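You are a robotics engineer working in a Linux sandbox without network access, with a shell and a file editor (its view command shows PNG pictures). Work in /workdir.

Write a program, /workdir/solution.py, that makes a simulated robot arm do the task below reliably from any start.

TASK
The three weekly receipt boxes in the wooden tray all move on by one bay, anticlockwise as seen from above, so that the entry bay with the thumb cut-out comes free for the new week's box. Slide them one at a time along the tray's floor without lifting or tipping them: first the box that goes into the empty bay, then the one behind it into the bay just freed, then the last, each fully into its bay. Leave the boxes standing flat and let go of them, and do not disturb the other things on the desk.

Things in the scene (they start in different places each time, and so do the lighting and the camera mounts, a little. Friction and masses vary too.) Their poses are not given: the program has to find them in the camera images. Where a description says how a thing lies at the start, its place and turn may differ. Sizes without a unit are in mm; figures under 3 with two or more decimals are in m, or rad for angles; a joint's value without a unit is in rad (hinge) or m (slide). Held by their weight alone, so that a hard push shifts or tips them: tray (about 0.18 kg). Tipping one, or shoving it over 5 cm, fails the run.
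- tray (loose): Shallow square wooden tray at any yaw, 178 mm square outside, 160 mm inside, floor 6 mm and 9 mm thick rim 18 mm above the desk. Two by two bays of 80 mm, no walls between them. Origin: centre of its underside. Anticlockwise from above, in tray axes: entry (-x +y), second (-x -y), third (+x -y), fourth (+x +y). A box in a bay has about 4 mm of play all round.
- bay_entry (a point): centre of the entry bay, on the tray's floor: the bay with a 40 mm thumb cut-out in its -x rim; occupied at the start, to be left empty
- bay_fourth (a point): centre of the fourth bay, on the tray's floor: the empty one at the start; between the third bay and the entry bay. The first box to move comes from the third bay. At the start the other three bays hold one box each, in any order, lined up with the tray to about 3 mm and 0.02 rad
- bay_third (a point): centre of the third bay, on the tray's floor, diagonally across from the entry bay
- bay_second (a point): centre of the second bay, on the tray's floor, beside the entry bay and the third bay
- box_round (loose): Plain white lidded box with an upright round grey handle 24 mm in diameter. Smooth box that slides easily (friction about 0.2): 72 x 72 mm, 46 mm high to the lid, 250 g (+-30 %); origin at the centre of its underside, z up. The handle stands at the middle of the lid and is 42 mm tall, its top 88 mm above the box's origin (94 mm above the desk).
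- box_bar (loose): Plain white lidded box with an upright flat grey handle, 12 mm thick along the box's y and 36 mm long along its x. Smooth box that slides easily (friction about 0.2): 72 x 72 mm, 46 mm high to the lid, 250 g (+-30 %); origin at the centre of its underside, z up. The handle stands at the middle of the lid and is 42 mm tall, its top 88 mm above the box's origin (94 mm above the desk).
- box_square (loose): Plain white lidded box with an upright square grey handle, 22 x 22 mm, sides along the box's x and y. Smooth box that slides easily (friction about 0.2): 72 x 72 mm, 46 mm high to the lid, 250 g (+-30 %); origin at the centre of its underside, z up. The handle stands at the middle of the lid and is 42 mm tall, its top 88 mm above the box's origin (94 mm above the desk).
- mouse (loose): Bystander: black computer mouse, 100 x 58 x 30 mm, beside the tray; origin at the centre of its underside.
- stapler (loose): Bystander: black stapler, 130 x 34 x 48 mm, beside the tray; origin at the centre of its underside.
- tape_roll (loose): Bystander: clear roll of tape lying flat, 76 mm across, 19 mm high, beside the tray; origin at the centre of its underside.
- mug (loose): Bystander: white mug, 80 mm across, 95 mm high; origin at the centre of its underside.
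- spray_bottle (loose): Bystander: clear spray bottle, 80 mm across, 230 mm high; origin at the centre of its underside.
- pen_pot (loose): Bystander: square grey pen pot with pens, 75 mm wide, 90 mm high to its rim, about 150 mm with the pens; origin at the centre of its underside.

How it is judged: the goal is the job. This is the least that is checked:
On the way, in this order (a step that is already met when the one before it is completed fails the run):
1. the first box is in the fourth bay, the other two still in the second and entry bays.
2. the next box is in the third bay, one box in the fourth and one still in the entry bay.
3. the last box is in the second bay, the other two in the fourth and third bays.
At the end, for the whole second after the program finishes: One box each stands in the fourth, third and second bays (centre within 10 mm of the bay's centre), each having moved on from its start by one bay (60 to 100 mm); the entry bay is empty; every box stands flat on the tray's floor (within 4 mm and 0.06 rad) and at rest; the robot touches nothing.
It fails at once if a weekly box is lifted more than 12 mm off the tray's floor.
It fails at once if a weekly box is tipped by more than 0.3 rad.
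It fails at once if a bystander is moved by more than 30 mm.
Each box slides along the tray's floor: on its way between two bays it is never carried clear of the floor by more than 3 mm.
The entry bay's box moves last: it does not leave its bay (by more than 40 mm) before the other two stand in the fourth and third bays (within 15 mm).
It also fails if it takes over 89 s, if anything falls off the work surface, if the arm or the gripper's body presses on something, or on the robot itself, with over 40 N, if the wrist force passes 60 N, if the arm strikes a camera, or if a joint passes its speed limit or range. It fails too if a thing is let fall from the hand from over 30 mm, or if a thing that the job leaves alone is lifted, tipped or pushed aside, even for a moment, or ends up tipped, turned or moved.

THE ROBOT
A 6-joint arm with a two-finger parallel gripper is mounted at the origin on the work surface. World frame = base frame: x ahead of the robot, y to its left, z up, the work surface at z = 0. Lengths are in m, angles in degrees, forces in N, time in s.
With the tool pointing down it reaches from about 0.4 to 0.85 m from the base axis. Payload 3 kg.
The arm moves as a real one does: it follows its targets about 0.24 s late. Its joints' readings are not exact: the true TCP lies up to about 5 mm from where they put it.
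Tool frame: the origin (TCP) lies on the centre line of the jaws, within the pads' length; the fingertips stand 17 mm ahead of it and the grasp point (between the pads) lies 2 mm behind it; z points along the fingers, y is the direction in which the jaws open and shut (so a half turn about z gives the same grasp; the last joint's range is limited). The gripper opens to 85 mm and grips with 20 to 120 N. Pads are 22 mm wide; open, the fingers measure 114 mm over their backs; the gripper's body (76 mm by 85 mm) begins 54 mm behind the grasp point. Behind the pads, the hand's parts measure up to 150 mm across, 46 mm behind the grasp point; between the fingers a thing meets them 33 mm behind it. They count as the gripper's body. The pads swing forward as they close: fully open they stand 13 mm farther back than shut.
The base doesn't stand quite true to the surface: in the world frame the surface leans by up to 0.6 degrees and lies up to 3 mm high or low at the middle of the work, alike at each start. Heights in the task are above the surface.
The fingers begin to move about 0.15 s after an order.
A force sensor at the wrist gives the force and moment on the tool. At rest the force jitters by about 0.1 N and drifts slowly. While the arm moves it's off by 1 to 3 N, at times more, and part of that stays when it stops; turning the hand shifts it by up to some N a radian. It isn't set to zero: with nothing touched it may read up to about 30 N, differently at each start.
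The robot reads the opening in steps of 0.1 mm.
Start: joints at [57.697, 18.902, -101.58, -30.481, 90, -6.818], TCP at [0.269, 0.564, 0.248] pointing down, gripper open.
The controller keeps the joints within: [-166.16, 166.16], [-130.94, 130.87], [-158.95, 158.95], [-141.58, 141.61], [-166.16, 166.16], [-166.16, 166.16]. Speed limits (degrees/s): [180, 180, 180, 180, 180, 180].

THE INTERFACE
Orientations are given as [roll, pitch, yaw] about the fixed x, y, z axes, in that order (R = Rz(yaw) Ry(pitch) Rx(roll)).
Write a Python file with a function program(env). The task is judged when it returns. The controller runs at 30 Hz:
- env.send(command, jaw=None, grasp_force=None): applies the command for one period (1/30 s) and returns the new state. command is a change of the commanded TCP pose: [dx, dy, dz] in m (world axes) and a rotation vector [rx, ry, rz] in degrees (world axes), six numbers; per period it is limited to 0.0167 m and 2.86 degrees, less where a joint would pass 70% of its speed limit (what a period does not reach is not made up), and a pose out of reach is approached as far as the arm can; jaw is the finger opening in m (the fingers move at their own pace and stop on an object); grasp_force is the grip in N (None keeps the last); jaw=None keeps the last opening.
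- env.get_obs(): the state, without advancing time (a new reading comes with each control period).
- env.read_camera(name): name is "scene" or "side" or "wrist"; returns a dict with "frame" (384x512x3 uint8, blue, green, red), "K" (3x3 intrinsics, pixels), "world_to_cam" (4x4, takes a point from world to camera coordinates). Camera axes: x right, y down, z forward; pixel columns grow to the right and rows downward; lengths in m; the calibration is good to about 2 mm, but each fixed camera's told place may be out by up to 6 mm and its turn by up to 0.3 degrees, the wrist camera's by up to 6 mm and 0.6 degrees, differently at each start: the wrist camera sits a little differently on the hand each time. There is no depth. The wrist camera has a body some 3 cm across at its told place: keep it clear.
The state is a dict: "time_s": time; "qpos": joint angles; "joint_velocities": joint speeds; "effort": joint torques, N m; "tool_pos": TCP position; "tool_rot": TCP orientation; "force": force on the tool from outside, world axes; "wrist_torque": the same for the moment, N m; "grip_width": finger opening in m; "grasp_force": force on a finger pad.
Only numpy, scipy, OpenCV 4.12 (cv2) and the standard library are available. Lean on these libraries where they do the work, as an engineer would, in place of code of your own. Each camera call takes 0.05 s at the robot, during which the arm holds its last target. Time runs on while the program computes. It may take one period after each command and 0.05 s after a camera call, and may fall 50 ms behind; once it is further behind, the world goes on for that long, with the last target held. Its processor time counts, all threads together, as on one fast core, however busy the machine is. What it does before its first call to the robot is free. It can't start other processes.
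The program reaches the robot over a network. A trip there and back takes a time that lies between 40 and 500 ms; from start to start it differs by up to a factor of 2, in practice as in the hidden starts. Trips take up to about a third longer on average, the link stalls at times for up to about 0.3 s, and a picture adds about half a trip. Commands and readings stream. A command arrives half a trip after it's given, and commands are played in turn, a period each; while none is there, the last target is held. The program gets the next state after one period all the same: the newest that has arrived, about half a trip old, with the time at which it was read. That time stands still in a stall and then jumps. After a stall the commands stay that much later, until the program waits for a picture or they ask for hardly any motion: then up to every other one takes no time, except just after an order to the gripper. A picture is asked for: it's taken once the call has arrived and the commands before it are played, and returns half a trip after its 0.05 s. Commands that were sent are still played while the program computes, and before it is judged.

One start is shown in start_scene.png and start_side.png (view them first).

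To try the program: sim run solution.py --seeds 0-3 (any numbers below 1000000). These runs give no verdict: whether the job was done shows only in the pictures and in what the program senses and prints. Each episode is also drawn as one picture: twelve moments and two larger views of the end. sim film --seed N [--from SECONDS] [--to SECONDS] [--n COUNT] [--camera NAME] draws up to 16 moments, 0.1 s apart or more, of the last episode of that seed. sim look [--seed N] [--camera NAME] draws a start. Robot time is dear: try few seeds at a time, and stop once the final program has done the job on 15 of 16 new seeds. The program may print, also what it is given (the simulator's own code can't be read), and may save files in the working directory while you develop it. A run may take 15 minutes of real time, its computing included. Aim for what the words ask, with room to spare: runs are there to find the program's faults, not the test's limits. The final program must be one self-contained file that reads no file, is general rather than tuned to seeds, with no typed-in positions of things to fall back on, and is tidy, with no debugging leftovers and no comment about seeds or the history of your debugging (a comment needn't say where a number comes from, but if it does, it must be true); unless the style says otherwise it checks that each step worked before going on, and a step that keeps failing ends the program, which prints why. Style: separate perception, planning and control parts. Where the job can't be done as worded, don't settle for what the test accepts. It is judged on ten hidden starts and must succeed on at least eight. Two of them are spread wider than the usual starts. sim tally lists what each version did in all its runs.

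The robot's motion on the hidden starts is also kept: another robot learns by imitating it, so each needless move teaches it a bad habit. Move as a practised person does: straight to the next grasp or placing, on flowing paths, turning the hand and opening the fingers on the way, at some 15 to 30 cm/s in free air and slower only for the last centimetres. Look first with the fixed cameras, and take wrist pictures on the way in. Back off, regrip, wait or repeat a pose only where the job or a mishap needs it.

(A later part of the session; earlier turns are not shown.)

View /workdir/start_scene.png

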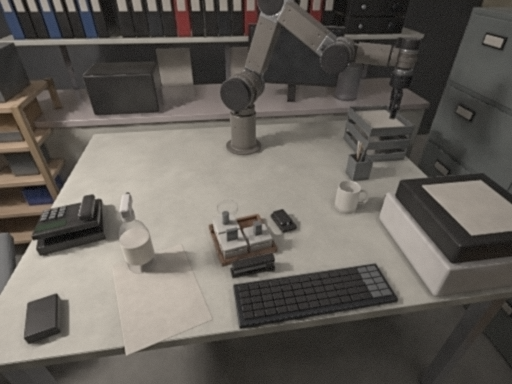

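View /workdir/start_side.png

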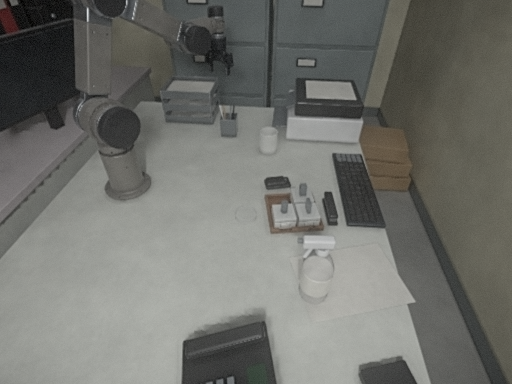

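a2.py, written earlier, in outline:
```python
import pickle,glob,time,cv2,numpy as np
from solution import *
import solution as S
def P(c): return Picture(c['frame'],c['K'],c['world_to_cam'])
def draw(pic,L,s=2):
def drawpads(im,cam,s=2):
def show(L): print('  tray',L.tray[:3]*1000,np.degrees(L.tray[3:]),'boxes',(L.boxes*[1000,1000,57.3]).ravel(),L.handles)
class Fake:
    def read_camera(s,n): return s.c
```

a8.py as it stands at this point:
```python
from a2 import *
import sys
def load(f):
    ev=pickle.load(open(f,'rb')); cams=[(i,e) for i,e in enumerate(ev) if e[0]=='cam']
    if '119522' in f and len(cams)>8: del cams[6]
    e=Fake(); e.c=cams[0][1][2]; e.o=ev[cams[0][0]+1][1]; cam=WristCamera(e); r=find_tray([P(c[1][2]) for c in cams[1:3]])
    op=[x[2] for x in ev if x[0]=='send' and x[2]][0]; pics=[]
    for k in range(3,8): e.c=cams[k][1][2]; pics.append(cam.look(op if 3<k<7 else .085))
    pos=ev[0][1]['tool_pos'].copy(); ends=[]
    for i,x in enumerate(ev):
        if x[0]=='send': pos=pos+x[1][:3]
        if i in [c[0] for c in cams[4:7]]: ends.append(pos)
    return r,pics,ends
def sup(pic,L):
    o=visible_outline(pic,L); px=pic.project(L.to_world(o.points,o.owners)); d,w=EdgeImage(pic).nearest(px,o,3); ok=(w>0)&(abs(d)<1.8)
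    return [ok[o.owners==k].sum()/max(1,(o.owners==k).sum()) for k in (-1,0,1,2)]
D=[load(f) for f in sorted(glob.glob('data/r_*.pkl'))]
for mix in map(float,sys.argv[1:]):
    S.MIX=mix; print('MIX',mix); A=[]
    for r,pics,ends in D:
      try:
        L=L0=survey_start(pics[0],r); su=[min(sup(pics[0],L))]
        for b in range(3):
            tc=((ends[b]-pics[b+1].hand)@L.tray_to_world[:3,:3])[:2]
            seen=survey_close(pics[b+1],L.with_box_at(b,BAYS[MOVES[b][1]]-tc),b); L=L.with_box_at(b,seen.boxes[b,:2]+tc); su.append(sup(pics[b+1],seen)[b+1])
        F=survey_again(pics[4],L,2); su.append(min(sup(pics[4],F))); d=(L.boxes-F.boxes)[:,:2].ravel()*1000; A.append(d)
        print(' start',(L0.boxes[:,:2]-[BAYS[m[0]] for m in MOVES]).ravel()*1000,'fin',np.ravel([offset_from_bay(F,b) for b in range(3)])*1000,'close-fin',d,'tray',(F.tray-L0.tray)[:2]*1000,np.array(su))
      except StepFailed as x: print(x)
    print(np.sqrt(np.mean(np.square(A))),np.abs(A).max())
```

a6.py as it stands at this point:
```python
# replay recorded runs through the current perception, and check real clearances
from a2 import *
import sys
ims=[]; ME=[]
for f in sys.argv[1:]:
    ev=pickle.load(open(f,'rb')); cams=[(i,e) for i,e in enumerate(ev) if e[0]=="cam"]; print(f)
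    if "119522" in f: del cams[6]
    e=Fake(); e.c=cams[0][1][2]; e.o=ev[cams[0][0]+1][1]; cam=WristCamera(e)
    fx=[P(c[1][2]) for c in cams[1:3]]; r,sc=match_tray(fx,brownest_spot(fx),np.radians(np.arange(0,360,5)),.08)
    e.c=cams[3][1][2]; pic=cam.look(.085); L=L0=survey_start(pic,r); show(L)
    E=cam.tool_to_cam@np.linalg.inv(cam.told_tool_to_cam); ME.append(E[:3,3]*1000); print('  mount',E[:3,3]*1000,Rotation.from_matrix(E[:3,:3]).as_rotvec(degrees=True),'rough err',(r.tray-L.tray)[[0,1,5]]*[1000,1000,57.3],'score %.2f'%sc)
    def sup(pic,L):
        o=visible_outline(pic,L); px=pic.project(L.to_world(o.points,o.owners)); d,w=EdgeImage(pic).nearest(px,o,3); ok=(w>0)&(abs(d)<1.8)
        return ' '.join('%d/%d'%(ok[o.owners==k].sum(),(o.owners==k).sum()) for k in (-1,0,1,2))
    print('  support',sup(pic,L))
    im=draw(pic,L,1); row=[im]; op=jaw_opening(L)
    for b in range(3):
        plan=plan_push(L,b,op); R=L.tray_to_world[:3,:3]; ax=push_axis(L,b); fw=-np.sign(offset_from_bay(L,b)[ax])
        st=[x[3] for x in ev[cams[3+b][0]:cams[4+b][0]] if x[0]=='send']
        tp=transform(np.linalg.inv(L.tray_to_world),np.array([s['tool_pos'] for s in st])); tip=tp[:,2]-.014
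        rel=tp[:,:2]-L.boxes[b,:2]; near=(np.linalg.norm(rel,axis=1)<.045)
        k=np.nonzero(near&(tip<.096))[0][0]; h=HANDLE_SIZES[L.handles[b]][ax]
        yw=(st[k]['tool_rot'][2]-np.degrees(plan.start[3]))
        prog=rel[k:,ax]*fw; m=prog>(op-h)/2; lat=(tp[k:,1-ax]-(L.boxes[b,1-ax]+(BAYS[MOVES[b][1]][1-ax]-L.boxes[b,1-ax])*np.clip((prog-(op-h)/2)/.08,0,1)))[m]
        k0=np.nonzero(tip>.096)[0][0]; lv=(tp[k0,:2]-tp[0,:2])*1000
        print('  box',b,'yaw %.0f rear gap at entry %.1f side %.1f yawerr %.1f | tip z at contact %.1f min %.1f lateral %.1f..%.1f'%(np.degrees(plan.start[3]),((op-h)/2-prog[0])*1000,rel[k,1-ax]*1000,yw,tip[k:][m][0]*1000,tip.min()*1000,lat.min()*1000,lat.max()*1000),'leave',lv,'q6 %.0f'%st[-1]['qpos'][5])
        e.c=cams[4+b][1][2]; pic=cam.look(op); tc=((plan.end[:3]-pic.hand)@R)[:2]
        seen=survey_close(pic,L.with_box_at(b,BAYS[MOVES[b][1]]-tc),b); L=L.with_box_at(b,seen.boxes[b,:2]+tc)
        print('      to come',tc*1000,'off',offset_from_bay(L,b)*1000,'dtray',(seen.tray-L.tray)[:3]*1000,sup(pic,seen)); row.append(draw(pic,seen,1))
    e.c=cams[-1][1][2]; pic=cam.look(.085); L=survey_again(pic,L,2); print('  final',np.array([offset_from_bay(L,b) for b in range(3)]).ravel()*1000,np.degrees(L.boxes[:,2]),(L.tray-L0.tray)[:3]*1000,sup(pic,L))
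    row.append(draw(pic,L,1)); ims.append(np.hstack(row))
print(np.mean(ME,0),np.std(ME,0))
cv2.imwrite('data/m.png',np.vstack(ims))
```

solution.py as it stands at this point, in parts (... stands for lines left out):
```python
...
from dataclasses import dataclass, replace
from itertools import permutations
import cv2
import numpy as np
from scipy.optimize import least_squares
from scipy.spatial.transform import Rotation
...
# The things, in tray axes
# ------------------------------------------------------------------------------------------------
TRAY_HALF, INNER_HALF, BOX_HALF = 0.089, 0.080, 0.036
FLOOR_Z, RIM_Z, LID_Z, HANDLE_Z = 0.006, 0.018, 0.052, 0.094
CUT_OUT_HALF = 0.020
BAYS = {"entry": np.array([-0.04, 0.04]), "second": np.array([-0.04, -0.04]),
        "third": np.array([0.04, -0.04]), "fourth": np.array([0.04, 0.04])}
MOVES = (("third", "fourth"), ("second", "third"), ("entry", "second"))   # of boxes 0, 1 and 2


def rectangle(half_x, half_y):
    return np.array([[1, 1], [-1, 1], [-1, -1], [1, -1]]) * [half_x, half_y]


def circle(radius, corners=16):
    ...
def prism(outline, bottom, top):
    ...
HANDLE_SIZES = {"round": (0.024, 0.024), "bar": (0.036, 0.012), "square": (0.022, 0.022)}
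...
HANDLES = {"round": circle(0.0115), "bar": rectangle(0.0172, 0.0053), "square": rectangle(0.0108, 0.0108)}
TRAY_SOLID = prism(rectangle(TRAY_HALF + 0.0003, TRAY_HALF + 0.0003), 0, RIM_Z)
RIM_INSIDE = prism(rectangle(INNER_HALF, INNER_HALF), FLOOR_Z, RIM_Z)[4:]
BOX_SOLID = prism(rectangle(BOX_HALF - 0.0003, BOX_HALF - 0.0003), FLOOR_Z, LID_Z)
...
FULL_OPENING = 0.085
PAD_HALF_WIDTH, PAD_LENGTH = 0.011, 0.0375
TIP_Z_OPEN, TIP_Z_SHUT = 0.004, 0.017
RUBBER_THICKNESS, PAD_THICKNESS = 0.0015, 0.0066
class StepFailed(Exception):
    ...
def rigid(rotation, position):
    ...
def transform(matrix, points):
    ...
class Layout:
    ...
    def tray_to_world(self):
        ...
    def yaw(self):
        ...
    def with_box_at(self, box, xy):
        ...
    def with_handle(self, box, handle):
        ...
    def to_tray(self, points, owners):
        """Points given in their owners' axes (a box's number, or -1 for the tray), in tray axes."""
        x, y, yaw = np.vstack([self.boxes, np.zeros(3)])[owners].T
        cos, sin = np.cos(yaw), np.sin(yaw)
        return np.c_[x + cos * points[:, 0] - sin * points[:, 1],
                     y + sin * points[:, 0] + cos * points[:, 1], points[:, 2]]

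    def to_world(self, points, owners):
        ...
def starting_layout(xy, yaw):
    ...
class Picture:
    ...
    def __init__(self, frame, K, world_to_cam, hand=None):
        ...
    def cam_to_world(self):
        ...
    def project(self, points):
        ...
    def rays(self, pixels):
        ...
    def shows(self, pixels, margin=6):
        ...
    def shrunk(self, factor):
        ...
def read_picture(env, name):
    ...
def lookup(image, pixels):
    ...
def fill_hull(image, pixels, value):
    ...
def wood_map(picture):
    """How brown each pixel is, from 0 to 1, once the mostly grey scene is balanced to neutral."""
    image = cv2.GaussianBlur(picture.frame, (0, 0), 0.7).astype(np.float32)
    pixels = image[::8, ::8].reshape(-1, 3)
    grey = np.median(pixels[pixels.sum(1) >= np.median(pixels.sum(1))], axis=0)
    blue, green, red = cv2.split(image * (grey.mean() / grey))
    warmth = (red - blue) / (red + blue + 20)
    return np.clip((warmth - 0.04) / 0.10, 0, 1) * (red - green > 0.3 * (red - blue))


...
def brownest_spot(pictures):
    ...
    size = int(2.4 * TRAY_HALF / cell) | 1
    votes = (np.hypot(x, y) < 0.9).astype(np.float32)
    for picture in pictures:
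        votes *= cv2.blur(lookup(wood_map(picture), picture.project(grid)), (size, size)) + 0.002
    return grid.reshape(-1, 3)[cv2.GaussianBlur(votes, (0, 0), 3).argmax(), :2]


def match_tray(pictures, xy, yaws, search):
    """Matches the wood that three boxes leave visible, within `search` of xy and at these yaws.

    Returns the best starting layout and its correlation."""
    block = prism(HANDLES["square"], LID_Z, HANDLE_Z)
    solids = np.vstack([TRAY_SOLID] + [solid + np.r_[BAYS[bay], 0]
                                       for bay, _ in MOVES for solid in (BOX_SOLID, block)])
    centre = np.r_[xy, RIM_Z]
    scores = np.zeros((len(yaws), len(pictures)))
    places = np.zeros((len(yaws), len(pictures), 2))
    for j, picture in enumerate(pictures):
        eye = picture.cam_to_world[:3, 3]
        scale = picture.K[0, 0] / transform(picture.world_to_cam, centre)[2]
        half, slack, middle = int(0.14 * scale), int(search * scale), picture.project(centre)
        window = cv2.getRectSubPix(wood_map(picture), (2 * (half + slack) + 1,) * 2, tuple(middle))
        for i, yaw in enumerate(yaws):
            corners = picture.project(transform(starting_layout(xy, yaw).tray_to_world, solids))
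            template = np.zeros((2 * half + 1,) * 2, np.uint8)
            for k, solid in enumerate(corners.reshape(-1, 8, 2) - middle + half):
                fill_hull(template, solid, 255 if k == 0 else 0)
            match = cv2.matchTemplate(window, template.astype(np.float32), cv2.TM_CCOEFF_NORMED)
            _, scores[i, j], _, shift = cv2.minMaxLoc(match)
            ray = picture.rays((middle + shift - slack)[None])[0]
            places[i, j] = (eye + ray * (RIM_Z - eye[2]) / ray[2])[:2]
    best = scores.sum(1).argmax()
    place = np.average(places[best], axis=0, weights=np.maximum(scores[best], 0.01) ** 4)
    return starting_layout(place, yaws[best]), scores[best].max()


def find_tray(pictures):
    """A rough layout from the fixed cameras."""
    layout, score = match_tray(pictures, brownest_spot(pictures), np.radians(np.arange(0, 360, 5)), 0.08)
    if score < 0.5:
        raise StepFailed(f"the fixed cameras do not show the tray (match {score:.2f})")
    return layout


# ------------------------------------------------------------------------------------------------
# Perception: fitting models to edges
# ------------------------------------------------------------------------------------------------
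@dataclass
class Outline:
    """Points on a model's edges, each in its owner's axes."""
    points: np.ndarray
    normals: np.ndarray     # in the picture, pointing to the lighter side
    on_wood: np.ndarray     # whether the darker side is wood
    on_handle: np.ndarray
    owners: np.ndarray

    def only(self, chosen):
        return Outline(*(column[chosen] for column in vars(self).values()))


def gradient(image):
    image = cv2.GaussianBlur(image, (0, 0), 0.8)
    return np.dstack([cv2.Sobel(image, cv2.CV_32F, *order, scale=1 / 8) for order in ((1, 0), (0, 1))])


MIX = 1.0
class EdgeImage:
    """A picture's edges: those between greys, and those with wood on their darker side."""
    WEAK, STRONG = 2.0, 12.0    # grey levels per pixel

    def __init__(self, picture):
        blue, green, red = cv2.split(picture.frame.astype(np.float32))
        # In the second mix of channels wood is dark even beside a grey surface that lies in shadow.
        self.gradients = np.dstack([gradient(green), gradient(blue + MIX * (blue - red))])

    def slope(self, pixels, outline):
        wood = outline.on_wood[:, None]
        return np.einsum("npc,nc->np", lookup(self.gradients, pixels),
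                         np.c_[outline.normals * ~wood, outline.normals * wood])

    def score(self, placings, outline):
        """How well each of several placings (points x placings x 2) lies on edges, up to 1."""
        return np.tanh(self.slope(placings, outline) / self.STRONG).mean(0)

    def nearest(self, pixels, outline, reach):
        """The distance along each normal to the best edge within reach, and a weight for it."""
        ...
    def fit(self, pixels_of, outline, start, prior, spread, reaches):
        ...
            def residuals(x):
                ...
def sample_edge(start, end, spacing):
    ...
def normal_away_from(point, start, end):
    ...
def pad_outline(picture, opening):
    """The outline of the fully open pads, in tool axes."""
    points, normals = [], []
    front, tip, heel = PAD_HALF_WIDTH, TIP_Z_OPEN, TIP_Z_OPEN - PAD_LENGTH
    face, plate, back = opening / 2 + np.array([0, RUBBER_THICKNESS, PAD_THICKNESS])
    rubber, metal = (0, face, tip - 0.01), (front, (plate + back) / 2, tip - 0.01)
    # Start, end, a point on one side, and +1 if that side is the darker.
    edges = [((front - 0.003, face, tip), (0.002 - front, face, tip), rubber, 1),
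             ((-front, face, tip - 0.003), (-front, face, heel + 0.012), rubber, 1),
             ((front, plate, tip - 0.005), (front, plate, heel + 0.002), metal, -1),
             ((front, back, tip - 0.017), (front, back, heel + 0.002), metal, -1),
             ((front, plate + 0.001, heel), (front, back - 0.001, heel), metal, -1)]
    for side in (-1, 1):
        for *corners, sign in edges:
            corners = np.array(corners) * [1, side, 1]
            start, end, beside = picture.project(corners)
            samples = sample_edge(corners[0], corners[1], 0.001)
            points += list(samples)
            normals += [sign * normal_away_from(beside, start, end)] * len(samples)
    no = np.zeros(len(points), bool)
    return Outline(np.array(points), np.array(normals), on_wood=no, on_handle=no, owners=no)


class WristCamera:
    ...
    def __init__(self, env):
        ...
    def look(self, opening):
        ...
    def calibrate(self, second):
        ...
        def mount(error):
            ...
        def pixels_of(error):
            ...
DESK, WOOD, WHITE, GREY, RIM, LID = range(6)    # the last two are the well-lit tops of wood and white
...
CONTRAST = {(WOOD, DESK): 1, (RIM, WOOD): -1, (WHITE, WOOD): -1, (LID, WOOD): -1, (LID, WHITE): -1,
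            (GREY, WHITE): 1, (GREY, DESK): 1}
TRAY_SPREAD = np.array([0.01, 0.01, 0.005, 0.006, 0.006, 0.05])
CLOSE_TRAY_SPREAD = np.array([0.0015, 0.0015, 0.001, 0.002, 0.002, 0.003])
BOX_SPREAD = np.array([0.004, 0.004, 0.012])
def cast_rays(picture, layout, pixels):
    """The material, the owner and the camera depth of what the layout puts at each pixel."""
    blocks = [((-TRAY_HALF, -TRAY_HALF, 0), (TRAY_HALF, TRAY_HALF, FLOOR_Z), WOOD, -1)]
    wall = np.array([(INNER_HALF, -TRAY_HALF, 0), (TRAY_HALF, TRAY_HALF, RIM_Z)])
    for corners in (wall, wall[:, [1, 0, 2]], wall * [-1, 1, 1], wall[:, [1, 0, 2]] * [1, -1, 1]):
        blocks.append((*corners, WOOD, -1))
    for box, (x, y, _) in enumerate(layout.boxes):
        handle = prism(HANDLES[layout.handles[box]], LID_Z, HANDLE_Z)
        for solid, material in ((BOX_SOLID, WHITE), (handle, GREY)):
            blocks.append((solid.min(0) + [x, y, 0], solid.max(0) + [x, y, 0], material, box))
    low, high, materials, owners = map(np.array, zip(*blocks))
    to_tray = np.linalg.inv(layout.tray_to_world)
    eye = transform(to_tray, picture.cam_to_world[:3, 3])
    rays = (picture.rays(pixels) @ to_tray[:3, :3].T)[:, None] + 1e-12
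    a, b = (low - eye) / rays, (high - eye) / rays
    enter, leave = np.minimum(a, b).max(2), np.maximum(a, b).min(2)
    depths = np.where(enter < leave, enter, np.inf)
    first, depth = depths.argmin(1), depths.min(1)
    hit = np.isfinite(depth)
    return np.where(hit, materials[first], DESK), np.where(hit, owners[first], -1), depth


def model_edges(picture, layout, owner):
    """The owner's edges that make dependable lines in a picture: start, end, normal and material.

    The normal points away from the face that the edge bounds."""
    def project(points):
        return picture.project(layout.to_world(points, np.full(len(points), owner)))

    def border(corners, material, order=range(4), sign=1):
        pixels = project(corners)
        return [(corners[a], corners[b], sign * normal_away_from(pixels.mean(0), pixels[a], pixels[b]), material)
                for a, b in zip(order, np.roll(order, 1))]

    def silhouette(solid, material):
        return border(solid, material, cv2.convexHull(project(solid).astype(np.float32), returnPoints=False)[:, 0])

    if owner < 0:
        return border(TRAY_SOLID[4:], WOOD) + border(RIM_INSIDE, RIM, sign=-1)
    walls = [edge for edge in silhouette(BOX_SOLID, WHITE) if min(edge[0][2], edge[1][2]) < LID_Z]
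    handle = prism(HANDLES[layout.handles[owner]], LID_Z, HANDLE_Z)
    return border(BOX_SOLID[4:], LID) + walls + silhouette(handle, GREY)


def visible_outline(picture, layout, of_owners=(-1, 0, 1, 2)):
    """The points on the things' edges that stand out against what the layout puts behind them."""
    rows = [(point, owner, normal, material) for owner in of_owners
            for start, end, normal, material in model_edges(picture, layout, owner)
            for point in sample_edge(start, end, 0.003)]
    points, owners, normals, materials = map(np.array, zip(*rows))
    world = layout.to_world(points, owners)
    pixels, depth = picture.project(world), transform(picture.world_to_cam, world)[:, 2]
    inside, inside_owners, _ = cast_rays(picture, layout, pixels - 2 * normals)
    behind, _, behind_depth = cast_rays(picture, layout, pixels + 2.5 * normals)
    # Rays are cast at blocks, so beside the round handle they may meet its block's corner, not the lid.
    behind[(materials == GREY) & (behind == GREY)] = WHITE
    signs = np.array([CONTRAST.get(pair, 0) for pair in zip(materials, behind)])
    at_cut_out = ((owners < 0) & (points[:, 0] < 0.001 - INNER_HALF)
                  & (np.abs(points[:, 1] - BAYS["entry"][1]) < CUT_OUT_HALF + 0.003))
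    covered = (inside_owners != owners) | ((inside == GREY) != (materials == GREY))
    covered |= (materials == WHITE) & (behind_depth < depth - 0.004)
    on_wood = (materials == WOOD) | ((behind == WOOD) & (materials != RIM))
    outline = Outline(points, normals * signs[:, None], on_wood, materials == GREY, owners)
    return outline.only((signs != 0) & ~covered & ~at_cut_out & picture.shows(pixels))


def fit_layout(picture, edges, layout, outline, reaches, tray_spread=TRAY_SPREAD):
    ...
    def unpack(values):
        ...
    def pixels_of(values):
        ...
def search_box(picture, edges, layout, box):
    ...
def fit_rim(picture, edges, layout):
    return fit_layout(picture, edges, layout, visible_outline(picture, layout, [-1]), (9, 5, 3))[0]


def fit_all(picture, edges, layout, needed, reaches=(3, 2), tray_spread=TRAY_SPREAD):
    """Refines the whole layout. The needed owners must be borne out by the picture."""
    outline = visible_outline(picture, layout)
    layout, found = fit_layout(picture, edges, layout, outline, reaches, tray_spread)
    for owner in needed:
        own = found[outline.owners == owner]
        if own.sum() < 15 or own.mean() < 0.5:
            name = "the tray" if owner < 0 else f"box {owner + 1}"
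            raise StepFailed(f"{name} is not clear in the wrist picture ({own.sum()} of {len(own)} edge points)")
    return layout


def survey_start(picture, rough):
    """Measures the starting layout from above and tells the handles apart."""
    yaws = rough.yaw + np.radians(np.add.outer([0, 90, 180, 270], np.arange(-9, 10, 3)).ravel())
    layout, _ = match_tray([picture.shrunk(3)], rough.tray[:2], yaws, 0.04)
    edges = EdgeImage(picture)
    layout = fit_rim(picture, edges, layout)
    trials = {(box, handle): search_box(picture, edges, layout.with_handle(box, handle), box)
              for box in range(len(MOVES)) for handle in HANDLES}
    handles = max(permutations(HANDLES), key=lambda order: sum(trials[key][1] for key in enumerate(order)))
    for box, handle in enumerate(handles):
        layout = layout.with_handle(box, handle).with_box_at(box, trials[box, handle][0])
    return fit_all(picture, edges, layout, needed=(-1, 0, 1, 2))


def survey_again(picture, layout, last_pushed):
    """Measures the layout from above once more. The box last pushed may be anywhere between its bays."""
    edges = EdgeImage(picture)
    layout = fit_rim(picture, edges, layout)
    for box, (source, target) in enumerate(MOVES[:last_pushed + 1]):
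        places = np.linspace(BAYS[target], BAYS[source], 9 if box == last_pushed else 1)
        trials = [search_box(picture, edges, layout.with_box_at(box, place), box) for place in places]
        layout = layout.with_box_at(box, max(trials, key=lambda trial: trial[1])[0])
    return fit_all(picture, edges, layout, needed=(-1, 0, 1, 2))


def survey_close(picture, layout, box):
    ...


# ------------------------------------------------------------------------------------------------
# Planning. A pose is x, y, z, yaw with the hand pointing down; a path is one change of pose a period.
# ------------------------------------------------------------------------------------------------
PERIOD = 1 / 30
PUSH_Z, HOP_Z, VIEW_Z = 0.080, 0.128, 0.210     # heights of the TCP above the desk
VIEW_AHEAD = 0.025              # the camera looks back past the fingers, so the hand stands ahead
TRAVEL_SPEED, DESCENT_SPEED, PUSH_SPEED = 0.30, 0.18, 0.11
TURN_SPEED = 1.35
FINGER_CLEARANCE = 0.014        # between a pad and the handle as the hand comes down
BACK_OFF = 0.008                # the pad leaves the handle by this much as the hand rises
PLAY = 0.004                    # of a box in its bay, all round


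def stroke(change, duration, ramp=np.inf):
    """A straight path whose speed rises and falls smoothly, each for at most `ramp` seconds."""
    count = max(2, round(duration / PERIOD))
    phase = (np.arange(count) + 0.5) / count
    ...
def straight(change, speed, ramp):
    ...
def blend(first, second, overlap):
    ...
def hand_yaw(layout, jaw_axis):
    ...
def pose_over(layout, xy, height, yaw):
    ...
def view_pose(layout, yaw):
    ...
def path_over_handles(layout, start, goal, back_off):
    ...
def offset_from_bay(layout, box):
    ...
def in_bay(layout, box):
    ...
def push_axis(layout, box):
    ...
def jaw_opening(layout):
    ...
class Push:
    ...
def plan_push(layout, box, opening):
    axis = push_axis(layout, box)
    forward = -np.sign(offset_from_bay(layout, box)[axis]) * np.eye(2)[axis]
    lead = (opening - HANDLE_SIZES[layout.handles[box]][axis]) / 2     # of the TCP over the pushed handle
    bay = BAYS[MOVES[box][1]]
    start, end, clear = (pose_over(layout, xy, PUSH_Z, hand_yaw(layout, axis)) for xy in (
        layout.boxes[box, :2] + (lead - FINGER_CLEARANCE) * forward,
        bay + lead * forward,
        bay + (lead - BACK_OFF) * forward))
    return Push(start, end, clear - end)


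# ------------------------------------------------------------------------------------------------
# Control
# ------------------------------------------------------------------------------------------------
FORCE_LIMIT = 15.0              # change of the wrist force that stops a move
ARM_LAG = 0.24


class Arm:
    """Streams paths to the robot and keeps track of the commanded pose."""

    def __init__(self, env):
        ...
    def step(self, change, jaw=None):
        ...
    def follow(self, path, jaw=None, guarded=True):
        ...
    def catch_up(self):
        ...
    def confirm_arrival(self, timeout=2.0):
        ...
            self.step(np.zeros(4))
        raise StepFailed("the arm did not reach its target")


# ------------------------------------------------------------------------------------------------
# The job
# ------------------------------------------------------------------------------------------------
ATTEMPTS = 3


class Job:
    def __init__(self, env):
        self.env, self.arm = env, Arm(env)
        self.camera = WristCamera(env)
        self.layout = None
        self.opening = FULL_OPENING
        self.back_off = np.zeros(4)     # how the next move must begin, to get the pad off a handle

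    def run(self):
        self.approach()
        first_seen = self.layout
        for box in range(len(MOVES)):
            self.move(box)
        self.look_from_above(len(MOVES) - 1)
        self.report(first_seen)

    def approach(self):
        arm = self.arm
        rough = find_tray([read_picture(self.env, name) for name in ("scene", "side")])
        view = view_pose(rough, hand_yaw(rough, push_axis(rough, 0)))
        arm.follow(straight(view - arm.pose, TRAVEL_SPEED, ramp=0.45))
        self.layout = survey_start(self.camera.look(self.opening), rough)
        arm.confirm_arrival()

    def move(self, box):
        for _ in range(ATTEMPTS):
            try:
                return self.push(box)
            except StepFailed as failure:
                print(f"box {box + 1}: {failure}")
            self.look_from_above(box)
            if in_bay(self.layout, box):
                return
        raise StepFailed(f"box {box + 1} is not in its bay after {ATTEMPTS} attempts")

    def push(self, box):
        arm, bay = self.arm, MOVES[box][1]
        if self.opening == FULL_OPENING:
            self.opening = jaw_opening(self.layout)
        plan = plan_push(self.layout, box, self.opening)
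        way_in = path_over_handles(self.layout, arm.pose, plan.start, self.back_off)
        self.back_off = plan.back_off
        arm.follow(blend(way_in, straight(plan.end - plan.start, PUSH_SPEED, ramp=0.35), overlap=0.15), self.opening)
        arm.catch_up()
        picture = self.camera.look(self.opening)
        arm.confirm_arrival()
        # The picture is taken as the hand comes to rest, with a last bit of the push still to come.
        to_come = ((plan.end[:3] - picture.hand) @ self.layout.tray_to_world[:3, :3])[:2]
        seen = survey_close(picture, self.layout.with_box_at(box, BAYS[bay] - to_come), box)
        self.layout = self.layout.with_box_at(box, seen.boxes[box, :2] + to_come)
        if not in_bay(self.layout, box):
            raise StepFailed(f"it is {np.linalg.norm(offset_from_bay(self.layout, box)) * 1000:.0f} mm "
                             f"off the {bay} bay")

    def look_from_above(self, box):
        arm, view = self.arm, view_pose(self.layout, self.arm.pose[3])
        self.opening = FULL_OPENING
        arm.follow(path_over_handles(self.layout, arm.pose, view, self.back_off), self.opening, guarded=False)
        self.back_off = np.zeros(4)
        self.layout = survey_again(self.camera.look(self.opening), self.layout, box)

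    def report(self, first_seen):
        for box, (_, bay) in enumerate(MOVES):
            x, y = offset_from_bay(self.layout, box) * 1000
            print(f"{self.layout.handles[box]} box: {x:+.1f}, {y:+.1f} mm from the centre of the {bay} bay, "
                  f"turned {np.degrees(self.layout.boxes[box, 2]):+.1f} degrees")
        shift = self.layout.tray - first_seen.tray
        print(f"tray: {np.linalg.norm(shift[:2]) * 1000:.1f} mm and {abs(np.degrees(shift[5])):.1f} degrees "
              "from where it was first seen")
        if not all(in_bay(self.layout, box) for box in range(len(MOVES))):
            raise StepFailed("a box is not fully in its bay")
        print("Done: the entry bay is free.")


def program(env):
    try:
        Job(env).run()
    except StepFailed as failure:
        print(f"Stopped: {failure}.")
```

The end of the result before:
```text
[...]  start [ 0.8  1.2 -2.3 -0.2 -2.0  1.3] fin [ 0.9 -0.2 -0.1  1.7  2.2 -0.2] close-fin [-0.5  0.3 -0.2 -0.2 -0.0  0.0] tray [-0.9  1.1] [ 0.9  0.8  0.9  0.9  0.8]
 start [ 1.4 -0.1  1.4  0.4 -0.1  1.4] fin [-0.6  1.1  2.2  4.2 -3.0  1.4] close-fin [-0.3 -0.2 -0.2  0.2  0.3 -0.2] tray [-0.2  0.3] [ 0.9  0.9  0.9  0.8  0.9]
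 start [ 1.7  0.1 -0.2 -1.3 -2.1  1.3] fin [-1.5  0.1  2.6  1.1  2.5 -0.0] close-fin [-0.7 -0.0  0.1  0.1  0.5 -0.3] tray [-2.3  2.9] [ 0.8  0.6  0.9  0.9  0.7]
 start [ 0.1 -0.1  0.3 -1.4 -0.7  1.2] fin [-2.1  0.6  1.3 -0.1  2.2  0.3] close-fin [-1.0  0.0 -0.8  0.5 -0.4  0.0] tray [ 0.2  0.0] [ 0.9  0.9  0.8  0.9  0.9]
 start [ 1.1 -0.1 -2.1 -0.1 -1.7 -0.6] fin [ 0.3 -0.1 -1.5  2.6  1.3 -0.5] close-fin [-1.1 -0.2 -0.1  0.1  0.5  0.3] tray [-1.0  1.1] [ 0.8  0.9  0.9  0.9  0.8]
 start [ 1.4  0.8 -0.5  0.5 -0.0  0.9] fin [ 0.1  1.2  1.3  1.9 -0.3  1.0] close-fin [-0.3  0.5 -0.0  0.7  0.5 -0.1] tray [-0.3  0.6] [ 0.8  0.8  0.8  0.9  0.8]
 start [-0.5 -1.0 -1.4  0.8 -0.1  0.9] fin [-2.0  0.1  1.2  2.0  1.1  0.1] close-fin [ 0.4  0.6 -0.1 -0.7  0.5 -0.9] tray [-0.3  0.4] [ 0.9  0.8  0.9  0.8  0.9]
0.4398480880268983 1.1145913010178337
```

```bash
cd /workdir; python - <<'E'
s=open('solution.py').read()
def rep(a,b):
    global s
    assert a in s,a
    s=s.replace(a,b)
a=s.index("def gradient(image)"); b=s.index("    def score(")
s=s[:a]+'''class EdgeImage:
    """The gradient of a picture's blue channel, in which wood, handles and rubber are all dark."""
    WEAK, STRONG = 2.0, 12.0    # grey levels per pixel

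    def __init__(self, picture):
        blue = cv2.GaussianBlur(picture.frame[..., 0].astype(np.float32), (0, 0), 0.8)
        self.gradient = np.dstack([cv2.Sobel(blue, cv2.CV_32F, *order, scale=1 / 8) for order in ((1, 0), (0, 1))])

    def slope(self, pixels, outline):
        return np.einsum("npc,nc->np", lookup(self.gradient, pixels), outline.normals)

'''+s[b:]
rep("    on_wood: np.ndarray     # whether the darker side is wood\n","")
rep('''    no = np.zeros(len(points), bool)
    return Outline(np.array(points), np.array(normals), on_wood=no, on_handle=no, owners=no)''','''    return Outline(np.array(points), np.array(normals), np.zeros(len(points), bool), np.zeros(len(points), int))''')
rep("    on_wood = (materials == WOOD) | ((behind == WOOD) & (materials != RIM))\n","")
rep("signs[:, None], on_wood, ","signs[:, None], ")
rep("(warmth - 0.04) / 0.10","(warmth - 0.03) / 0.10")
a=s.index("def survey_start"); b=s.index("def survey_again")
s=s[:a]+'''def fit_start(picture, edges, layout):
    """Refines a rough starting layout and tells the handles apart."""
    layout = fit_rim(picture, edges, layout)
    trials = {(box, handle): search_box(picture, edges, layout.with_handle(box, handle), box)
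              for box in BOXES for handle in HANDLES}
    handles = max(permutations(HANDLES), key=lambda order: sum(trials[key][1] for key in enumerate(order)))
    for box, handle in enumerate(handles):
        layout = layout.with_handle(box, handle).with_box_at(box, trials[box, handle][0])
    return fit_all(picture, edges, layout, needed=EVERYTHING)


def survey_start(picture, rough):
    """Measures the starting layout from above. If the boxes are not where the colour of the wood
    suggests, it tries the empty bay in the other corners."""
    matched, _ = match_tray([picture.shrunk(3)], rough.tray[:2], search=0.045)
    edges, failures = EdgeImage(picture), []
    for turn in np.radians([0, 90, -90, 180]):
        try:
            return fit_start(picture, edges, starting_layout(matched.tray[:2], matched.yaw + turn))
        except StepFailed as failure:
            failures.append(failure)
    raise failures[0]


'''+s[b:]
rep("needed=(-1, 0, 1, 2)","needed=EVERYTHING"); rep("of_owners=(-1, 0, 1, 2)","of_owners=EVERYTHING")
rep("# of boxes 0, 1 and 2\n","# of each box, in turn\nBOXES, TRAY = (0, 1, 2), -1\nEVERYTHING = (TRAY, *BOXES)\n")
rep("(a box's number, or -1 for the tray)","(a box's number, or TRAY)")
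rep("WOOD, -1)]","WOOD, TRAY)]"); rep("(*corners, WOOD, -1)","(*corners, WOOD, TRAY)"); rep("owners[first], -1)","owners[first], TRAY)")
rep("if owner < 0","if owner == TRAY"); rep("(owners < 0)","(owners == TRAY)"); rep("layout, [-1])","layout, [TRAY])")
rep('''def match_tray(pictures, xy, yaws, search):
    """Matches the wood that three boxes leave visible, within `search` of xy and at these yaws.''','''def match_tray(pictures, xy, search):
    """Matches the wood that three boxes leave visible, at any yaw and within `search` of xy.''')
rep("    centre = np.r_[xy, RIM_Z]\n","    centre, yaws = np.r_[xy, RIM_Z], np.radians(np.arange(0, 360, 4))\n")
rep("brownest_spot(pictures), np.radians(np.arange(0, 360, 5)), 0.08)","brownest_spot(pictures), search=0.08)")
rep("if score < 0.5:","if score < 0.4:")
rep("VIEW_AHEAD = 0.025 ","VIEW_AHEAD = 0.015 ")
rep("PLAY = 0.004 ","RIM_AIM = 0.0013                # a push aims this much towards the rim beside it, which guides the box\nPLAY = 0.004 ")
rep('''    bay = BAYS[MOVES[box][1]]
    start, end''','''    bay = BAYS[MOVES[box][1]]
    goal = bay + RIM_AIM * np.sign(bay) * np.eye(2)[1 - axis]
    start, end''')
rep("        bay + lead * forward,\n        bay + (lead","        goal + lead * forward,\n        goal + (lead")
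rep("FORCE_LIMIT = 15.0","FORCE_LIMIT = 25.0")
a=s.index("ATTEMPTS = 3")
s=s[:a]+'''ATTEMPTS = 3


def persist(step):
    """The result of a step that moves nothing, tried a few times if need be."""
    for _ in range(ATTEMPTS - 1):
        try:
            return step()
        except StepFailed as failure:
            print(f"Looking again: {failure}.")
    return step()


class Job:
    def __init__(self, env):
        self.env, self.arm = env, Arm(env)
        self.camera = WristCamera(env)
        self.layout = None
        self.opening = FULL_OPENING
        self.back_off = np.zeros(4)     # how the next move must begin, to get the pad off a handle

    def run(self):
        self.approach()
        first_seen = self.layout
        for box in BOXES:
            self.move(box)
        self.look_from_above(BOXES[-1])
        for box in BOXES:
            if not in_bay(self.layout, box):
                self.move(box)
                self.look_from_above(BOXES[-1])
        self.report(first_seen)

    def look(self):
        self.arm.catch_up()
        picture = self.camera.look(self.opening)
        self.arm.confirm_arrival()
        return picture

    def approach(self):
        rough = persist(lambda: find_tray([read_picture(self.env, name) for name in ("scene", "side")]))
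        view = view_pose(rough, hand_yaw(rough, push_axis(rough, BOXES[0])))
        self.arm.follow(straight(view - self.arm.pose, TRAVEL_SPEED, ramp=0.45))
        self.layout = persist(lambda: survey_start(self.look(), rough))

    def move(self, box):
        for _ in range(ATTEMPTS):
            try:
                return self.push(box)
            except StepFailed as failure:
                print(f"Checking the {self.layout.handles[box]} box from above: {failure}.")
            self.look_from_above(box)
            if in_bay(self.layout, box):
                return
        raise StepFailed(f"the {self.layout.handles[box]} box is not in its bay after {ATTEMPTS} pushes")

    def push(self, box):
        if self.opening == FULL_OPENING:
            self.opening = jaw_opening(self.layout)
        plan = plan_push(self.layout, box, self.opening)
        way_in = path_over_handles(self.layout, self.arm.pose, plan.start, self.back_off)
        slide = straight(plan.end - plan.start, PUSH_SPEED, ramp=0.35)
        self.back_off = plan.back_off
        self.arm.follow(blend(way_in, slide, overlap=0.15), self.opening)
        picture = self.look()
        # The picture is taken as the hand comes to rest, with a last bit of the push still to come.
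        to_come = ((plan.end[:3] - picture.hand) @ self.layout.tray_to_world[:3, :3])[:2]
        bay = MOVES[box][1]
        seen = survey_close(picture, self.layout.with_box_at(box, BAYS[bay] - to_come), box)
        self.layout = self.layout.with_box_at(box, seen.boxes[box, :2] + to_come)
        if not in_bay(self.layout, box):
            miss = np.linalg.norm(offset_from_bay(self.layout, box))
            raise StepFailed(f"it is {miss * 1000:.0f} mm off the {bay} bay")

    def look_from_above(self, last_pushed):
        view = view_pose(self.layout, self.arm.pose[3])
        way_out = path_over_handles(self.layout, self.arm.pose, view, self.back_off)
        self.opening, self.back_off = FULL_OPENING, np.zeros(4)
        self.arm.follow(way_out, self.opening, guarded=False)
        self.layout = persist(lambda: survey_again(self.look(), self.layout, last_pushed))

    def report(self, first_seen):
        for box, (_, bay) in enumerate(MOVES):
            x, y = offset_from_bay(self.layout, box) * 1000
            print(f"{self.layout.handles[box]} box: {x:+.1f}, {y:+.1f} mm from the centre of the {bay} bay, "
                  f"turned {np.degrees(self.layout.boxes[box, 2]):+.1f} degrees")
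        shift = self.layout.tray - first_seen.tray
        print(f"tray: {np.linalg.norm(shift[:2]) * 1000:.1f} mm and {abs(np.degrees(shift[5])):.1f} degrees "
              "from where it was first seen")
        if not all(in_bay(self.layout, box) for box in BOXES):
            raise StepFailed("a box is not fully in its bay")
        print("Done: the entry bay is free.")


def program(env):
    try:
        Job(env).run()
    except StepFailed as failure:
        print(f"Stopped: {failure}.")
'''
open('solution.py','w').write(s)
E
sed -i 's/np.radians(np.arange(0,360,5)),.08/.08/' a6.py
cat > a9.py <<'E'
import sys; sys.argv=sys.argv[:1]
from a8 import *
# wrong corners must be rejected; report the support of the weakest owner
for r,pics,ends in D:
    t=time.time(); L=survey_start(pics[0],r); t=time.time()-t; ed=EdgeImage(pics[0]); out=[]
    m,sc=match_tray([pics[0].shrunk(3)],r.tray[:2],.045)
    for turn in (90,180,270):
        try: fit_start(pics[0],ed,starting_layout(L.tray[:2],L.yaw+np.radians(turn))); out.append('ACCEPTED')
        except StepFailed as x: out.append(str(x).split('(')[1][:10])
    L1=fit_rim(pics[0],ed,m); T={(b,h):search_box(pics[0],ed,L1.with_handle(b,h),b)[1] for b in BOXES for h in HANDLES}
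    sc2=sorted(sum(T[k] for k in enumerate(o)) for o in permutations(HANDLES))
    print('%.2fs match %.2f'%(t,sc),out,'handle margin %.2f'%(sc2[-1]-sc2[-2]))
orig=EdgeImage.fit
def fit(s,*a):
    r=orig(s,*a); print('pads found %.2f'%r[1].mean(),end='; '); return r
EdgeImage.fit=fit
for f in sorted(glob.glob('data/r_*.pkl')): load(f)
E
python a9.py; python a8.py 0 | tail -1
for s in $(seq 100 139); do for c in scene side; do f=$(sim look --seed $s --camera $c | awk '{print $2}'); mv $f data/look_${s}_$c.png; done; done
cat > a10.py <<'E'
from a2 import *
ev=pickle.load(open('data/r_128576.pkl','rb')); C={e[1]:e[2] for e in ev if e[0]=='cam'}; ims=[]
for s in range(100,140):
    ps=[Picture(cv2.imread(f'data/look_{s}_{c}.png'),C[c]['K'],C[c]['world_to_cam']) for c in ('scene','side')]
    xy=brownest_spot(ps); R=[match_tray([p],xy,.1) for p in ps]
    print(s,xy*1000,[(np.round(L.tray[:2]*1000).tolist(),round(np.degrees(L.yaw)),round(float(c),2)) for L,c in R])
    ims.append(ps[0].frame[120:290,90:390])
cv2.imwrite('data/m.png',np.vstack([np.hstack(ims[i:i+5]) for i in range(0,40,5)]))
E
python a10.py
```

View /workdir/data/m.png

```text
0.35s match 0.85 ['43 of 145 ', '21 of 128 ', '35 of 113 '] handle margin 0.78
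0.36s match 0.91 ['80 of 204 ', '77 of 204 ', '78 of 208 '] handle margin 0.62
0.35s match 0.90 ['26 of 145 ', '19 of 128 ', '16 of 129 '] handle margin 0.97
0.31s match 0.87 ['57 of 178 ', '50 of 125 ', '57 of 134 '] handle margin 0.71
0.37s match 0.93 ['62 of 154 ', '26 of 143 ', '37 of 148 '] handle margin 0.63
0.38s match 0.94 ['ACCEPTED', 'ACCEPTED', 'ACCEPTED'] handle margin 1.05
0.36s match 0.88 ['43 of 158 ', '21 of 123 ', '40 of 122 '] handle margin 0.41
0.35s match 0.88 ['35 of 173 ', '21 of 120 ', '31 of 136 '] handle margin 1.15
pads found 1.00; pads found 0.97; pads found 0.98; pads found 1.00; pads found 1.00; pads found 1.00; pads found 1.00; pads found 0.97; 0.42221445394652907 1.140434547790746
100 [ 626.0    0.0] [([612.0, 49.0], 200, 0.82), ([603.0, 39.0], 196, 0.91)]
101 [ 650.0   80.0] [([628.0, 87.0], 24, 0.84), ([607.0, 96.0], 28, 0.8)]
102 [ 538.0   24.0] [([488.0, 57.0], 288, 0.9), ([523.0, 72.0], 284, 0.87)]
103 [ 522.0 -160.0] [([516.0, -136.0], 128, 0.75), ([518.0, -151.0], 132, 0.82)]
104 [ 610.0    0.0] [([572.0, 60.0], 228, 0.89), ([602.0, 53.0], 228, 0.93)]
105 [ 554.0  160.0] [([524.0, 177.0], 356, 0.87), ([520.0, 172.0], 0, 0.6)]
106 [602.0 -48.0] [([568.0, -45.0], 344, 0.87), ([573.0, -34.0], 344, 0.81)]
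107 [618.0 -16.0] [([595.0, 15.0], 84, 0.69), ([618.0, -16.0], 80, 0.77)]
108 [530.0 -16.0] [([477.0, 30.0], 304, 0.91), ([479.0, 9.0], 300, 0.88)]
109 [ 570.0  144.0] [([515.0, 210.0], 296, 0.84), ([543.0, 192.0], 296, 0.88)]
110 [ 538.0   24.0] [([505.0, 24.0], 0, 0.9), ([495.0, 39.0], 0, 0.75)]
111 [ 498.0 -112.0] [([459.0, -107.0], 48, 0.81), ([472.0, -129.0], 56, 0.9)]
112 [ 538.0  120.0] [([519.0, 166.0], 188, 0.86), ([536.0, 161.0], 188, 0.89)]
113 [610.0 -96.0] [([578.0, -88.0], 32, 0.82), ([566.0, -115.0], 36, 0.89)]
114 [578.0 -24.0] [([538.0, -16.0], 68, 0.68), ([556.0, -20.0], 72, 0.85)]
115 [ 602.0   88.0] [([621.0, 106.0], 116, 0.74), ([593.0, 127.0], 116, 0.83)]
116 [ 498.0  112.0] [([464.0, 156.0], 160, 0.63), ([495.0, 146.0], 160, 0.9)]
117 [594.0 -64.0] [([547.0, -19.0], 308, 0.85), ([560.0, -29.0], 304, 0.83)]
118 [530.0 -32.0] [([492.0, 28.0], 256, 0.88), ([509.0, 0.0], 256, 0.93)]
119 [ 522.0    8.0] [([476.0, 98.0], 236, 0.89), ([507.0, 49.0], 232, 0.93)]
120 [ 634.0   40.0] [([600.0, 42.0], 52, 0.83), ([630.0, 58.0], 56, 0.81)]
121 [546.0 -88.0] [([516.0, -80.0], 24, 0.87), ([512.0, -96.0], 28, 0.87)]
122 [522.0 -24.0] [([485.0, 44.0], 256, 0.86), ([489.0, 14.0], 256, 0.91)]
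123 [ 522.0 -160.0] [([493.0, -144.0], 252, 0.86), ([474.0, -121.0], 244, 0.94)]
124 [ 586.0   24.0] [([561.0, 78.0], 88, 0.71), ([559.0, 34.0], 88, 0.65)]
125 [ 530.0   56.0] [([493.0, 102.0], 248, 0.85), ([486.0, 111.0], 244, 0.94)]
126 [ 546.0   48.0] [([529.0, 102.0], 172, 0.76), ([548.0, 80.0], 172, 0.89)]
127 [562.0 -80.0] [([586.0, -34.0], 148, 0.68), ([554.0, -54.0], 148, 0.86)]
128 [522.0 -88.0] [([464.0, -69.0], 324, 0.92), ([493.0, -75.0], 316, 0.83)]
129 [602.0 -48.0] [([611.0, -27.0], 140, 0.79), ([594.0, -4.0], 140, 0.86)]
130 [ 602.0 -168.0] [([559.0, -142.0], 324, 0.87), ([573.0, -179.0], 324, 0.79)]
131 [ 610.0 -128.0] [([582.0, -76.0], 240, 0.86), ([571.0, -92.0], 232, 0.94)]
132 [ 458.0  120.0] [([424.0, 141.0], 136, 0.77), ([486.0, 164.0], 136, 0.87)]
133 [ 586.0   24.0] [([565.0, 46.0], 24, 0.88), ([563.0, 28.0], 24, 0.85)]
134 [602.0 -16.0] [([584.0, -6.0], 96, 0.71), ([605.0, 7.0], 100, 0.82)]
135 [ 610.0    0.0] [([606.0, 54.0], 180, 0.68), ([606.0, 29.0], 172, 0.88)]
136 [ 610.0 -192.0] [([586.0, -175.0], 312, 0.91), ([580.0, -168.0], 312, 0.79)]
137 [562.0 -56.0] [([521.0, -49.0], 40, 0.8), ([541.0, -63.0], 40, 0.86)]
138 [ 506.0  120.0] [([478.0, 158.0], 156, 0.67), ([511.0, 162.0], 156, 0.87)]
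139 [562.0 -40.0] [([533.0, -0.0], 208, 0.85), ([567.0, -0.0], 208, 0.93)]
```

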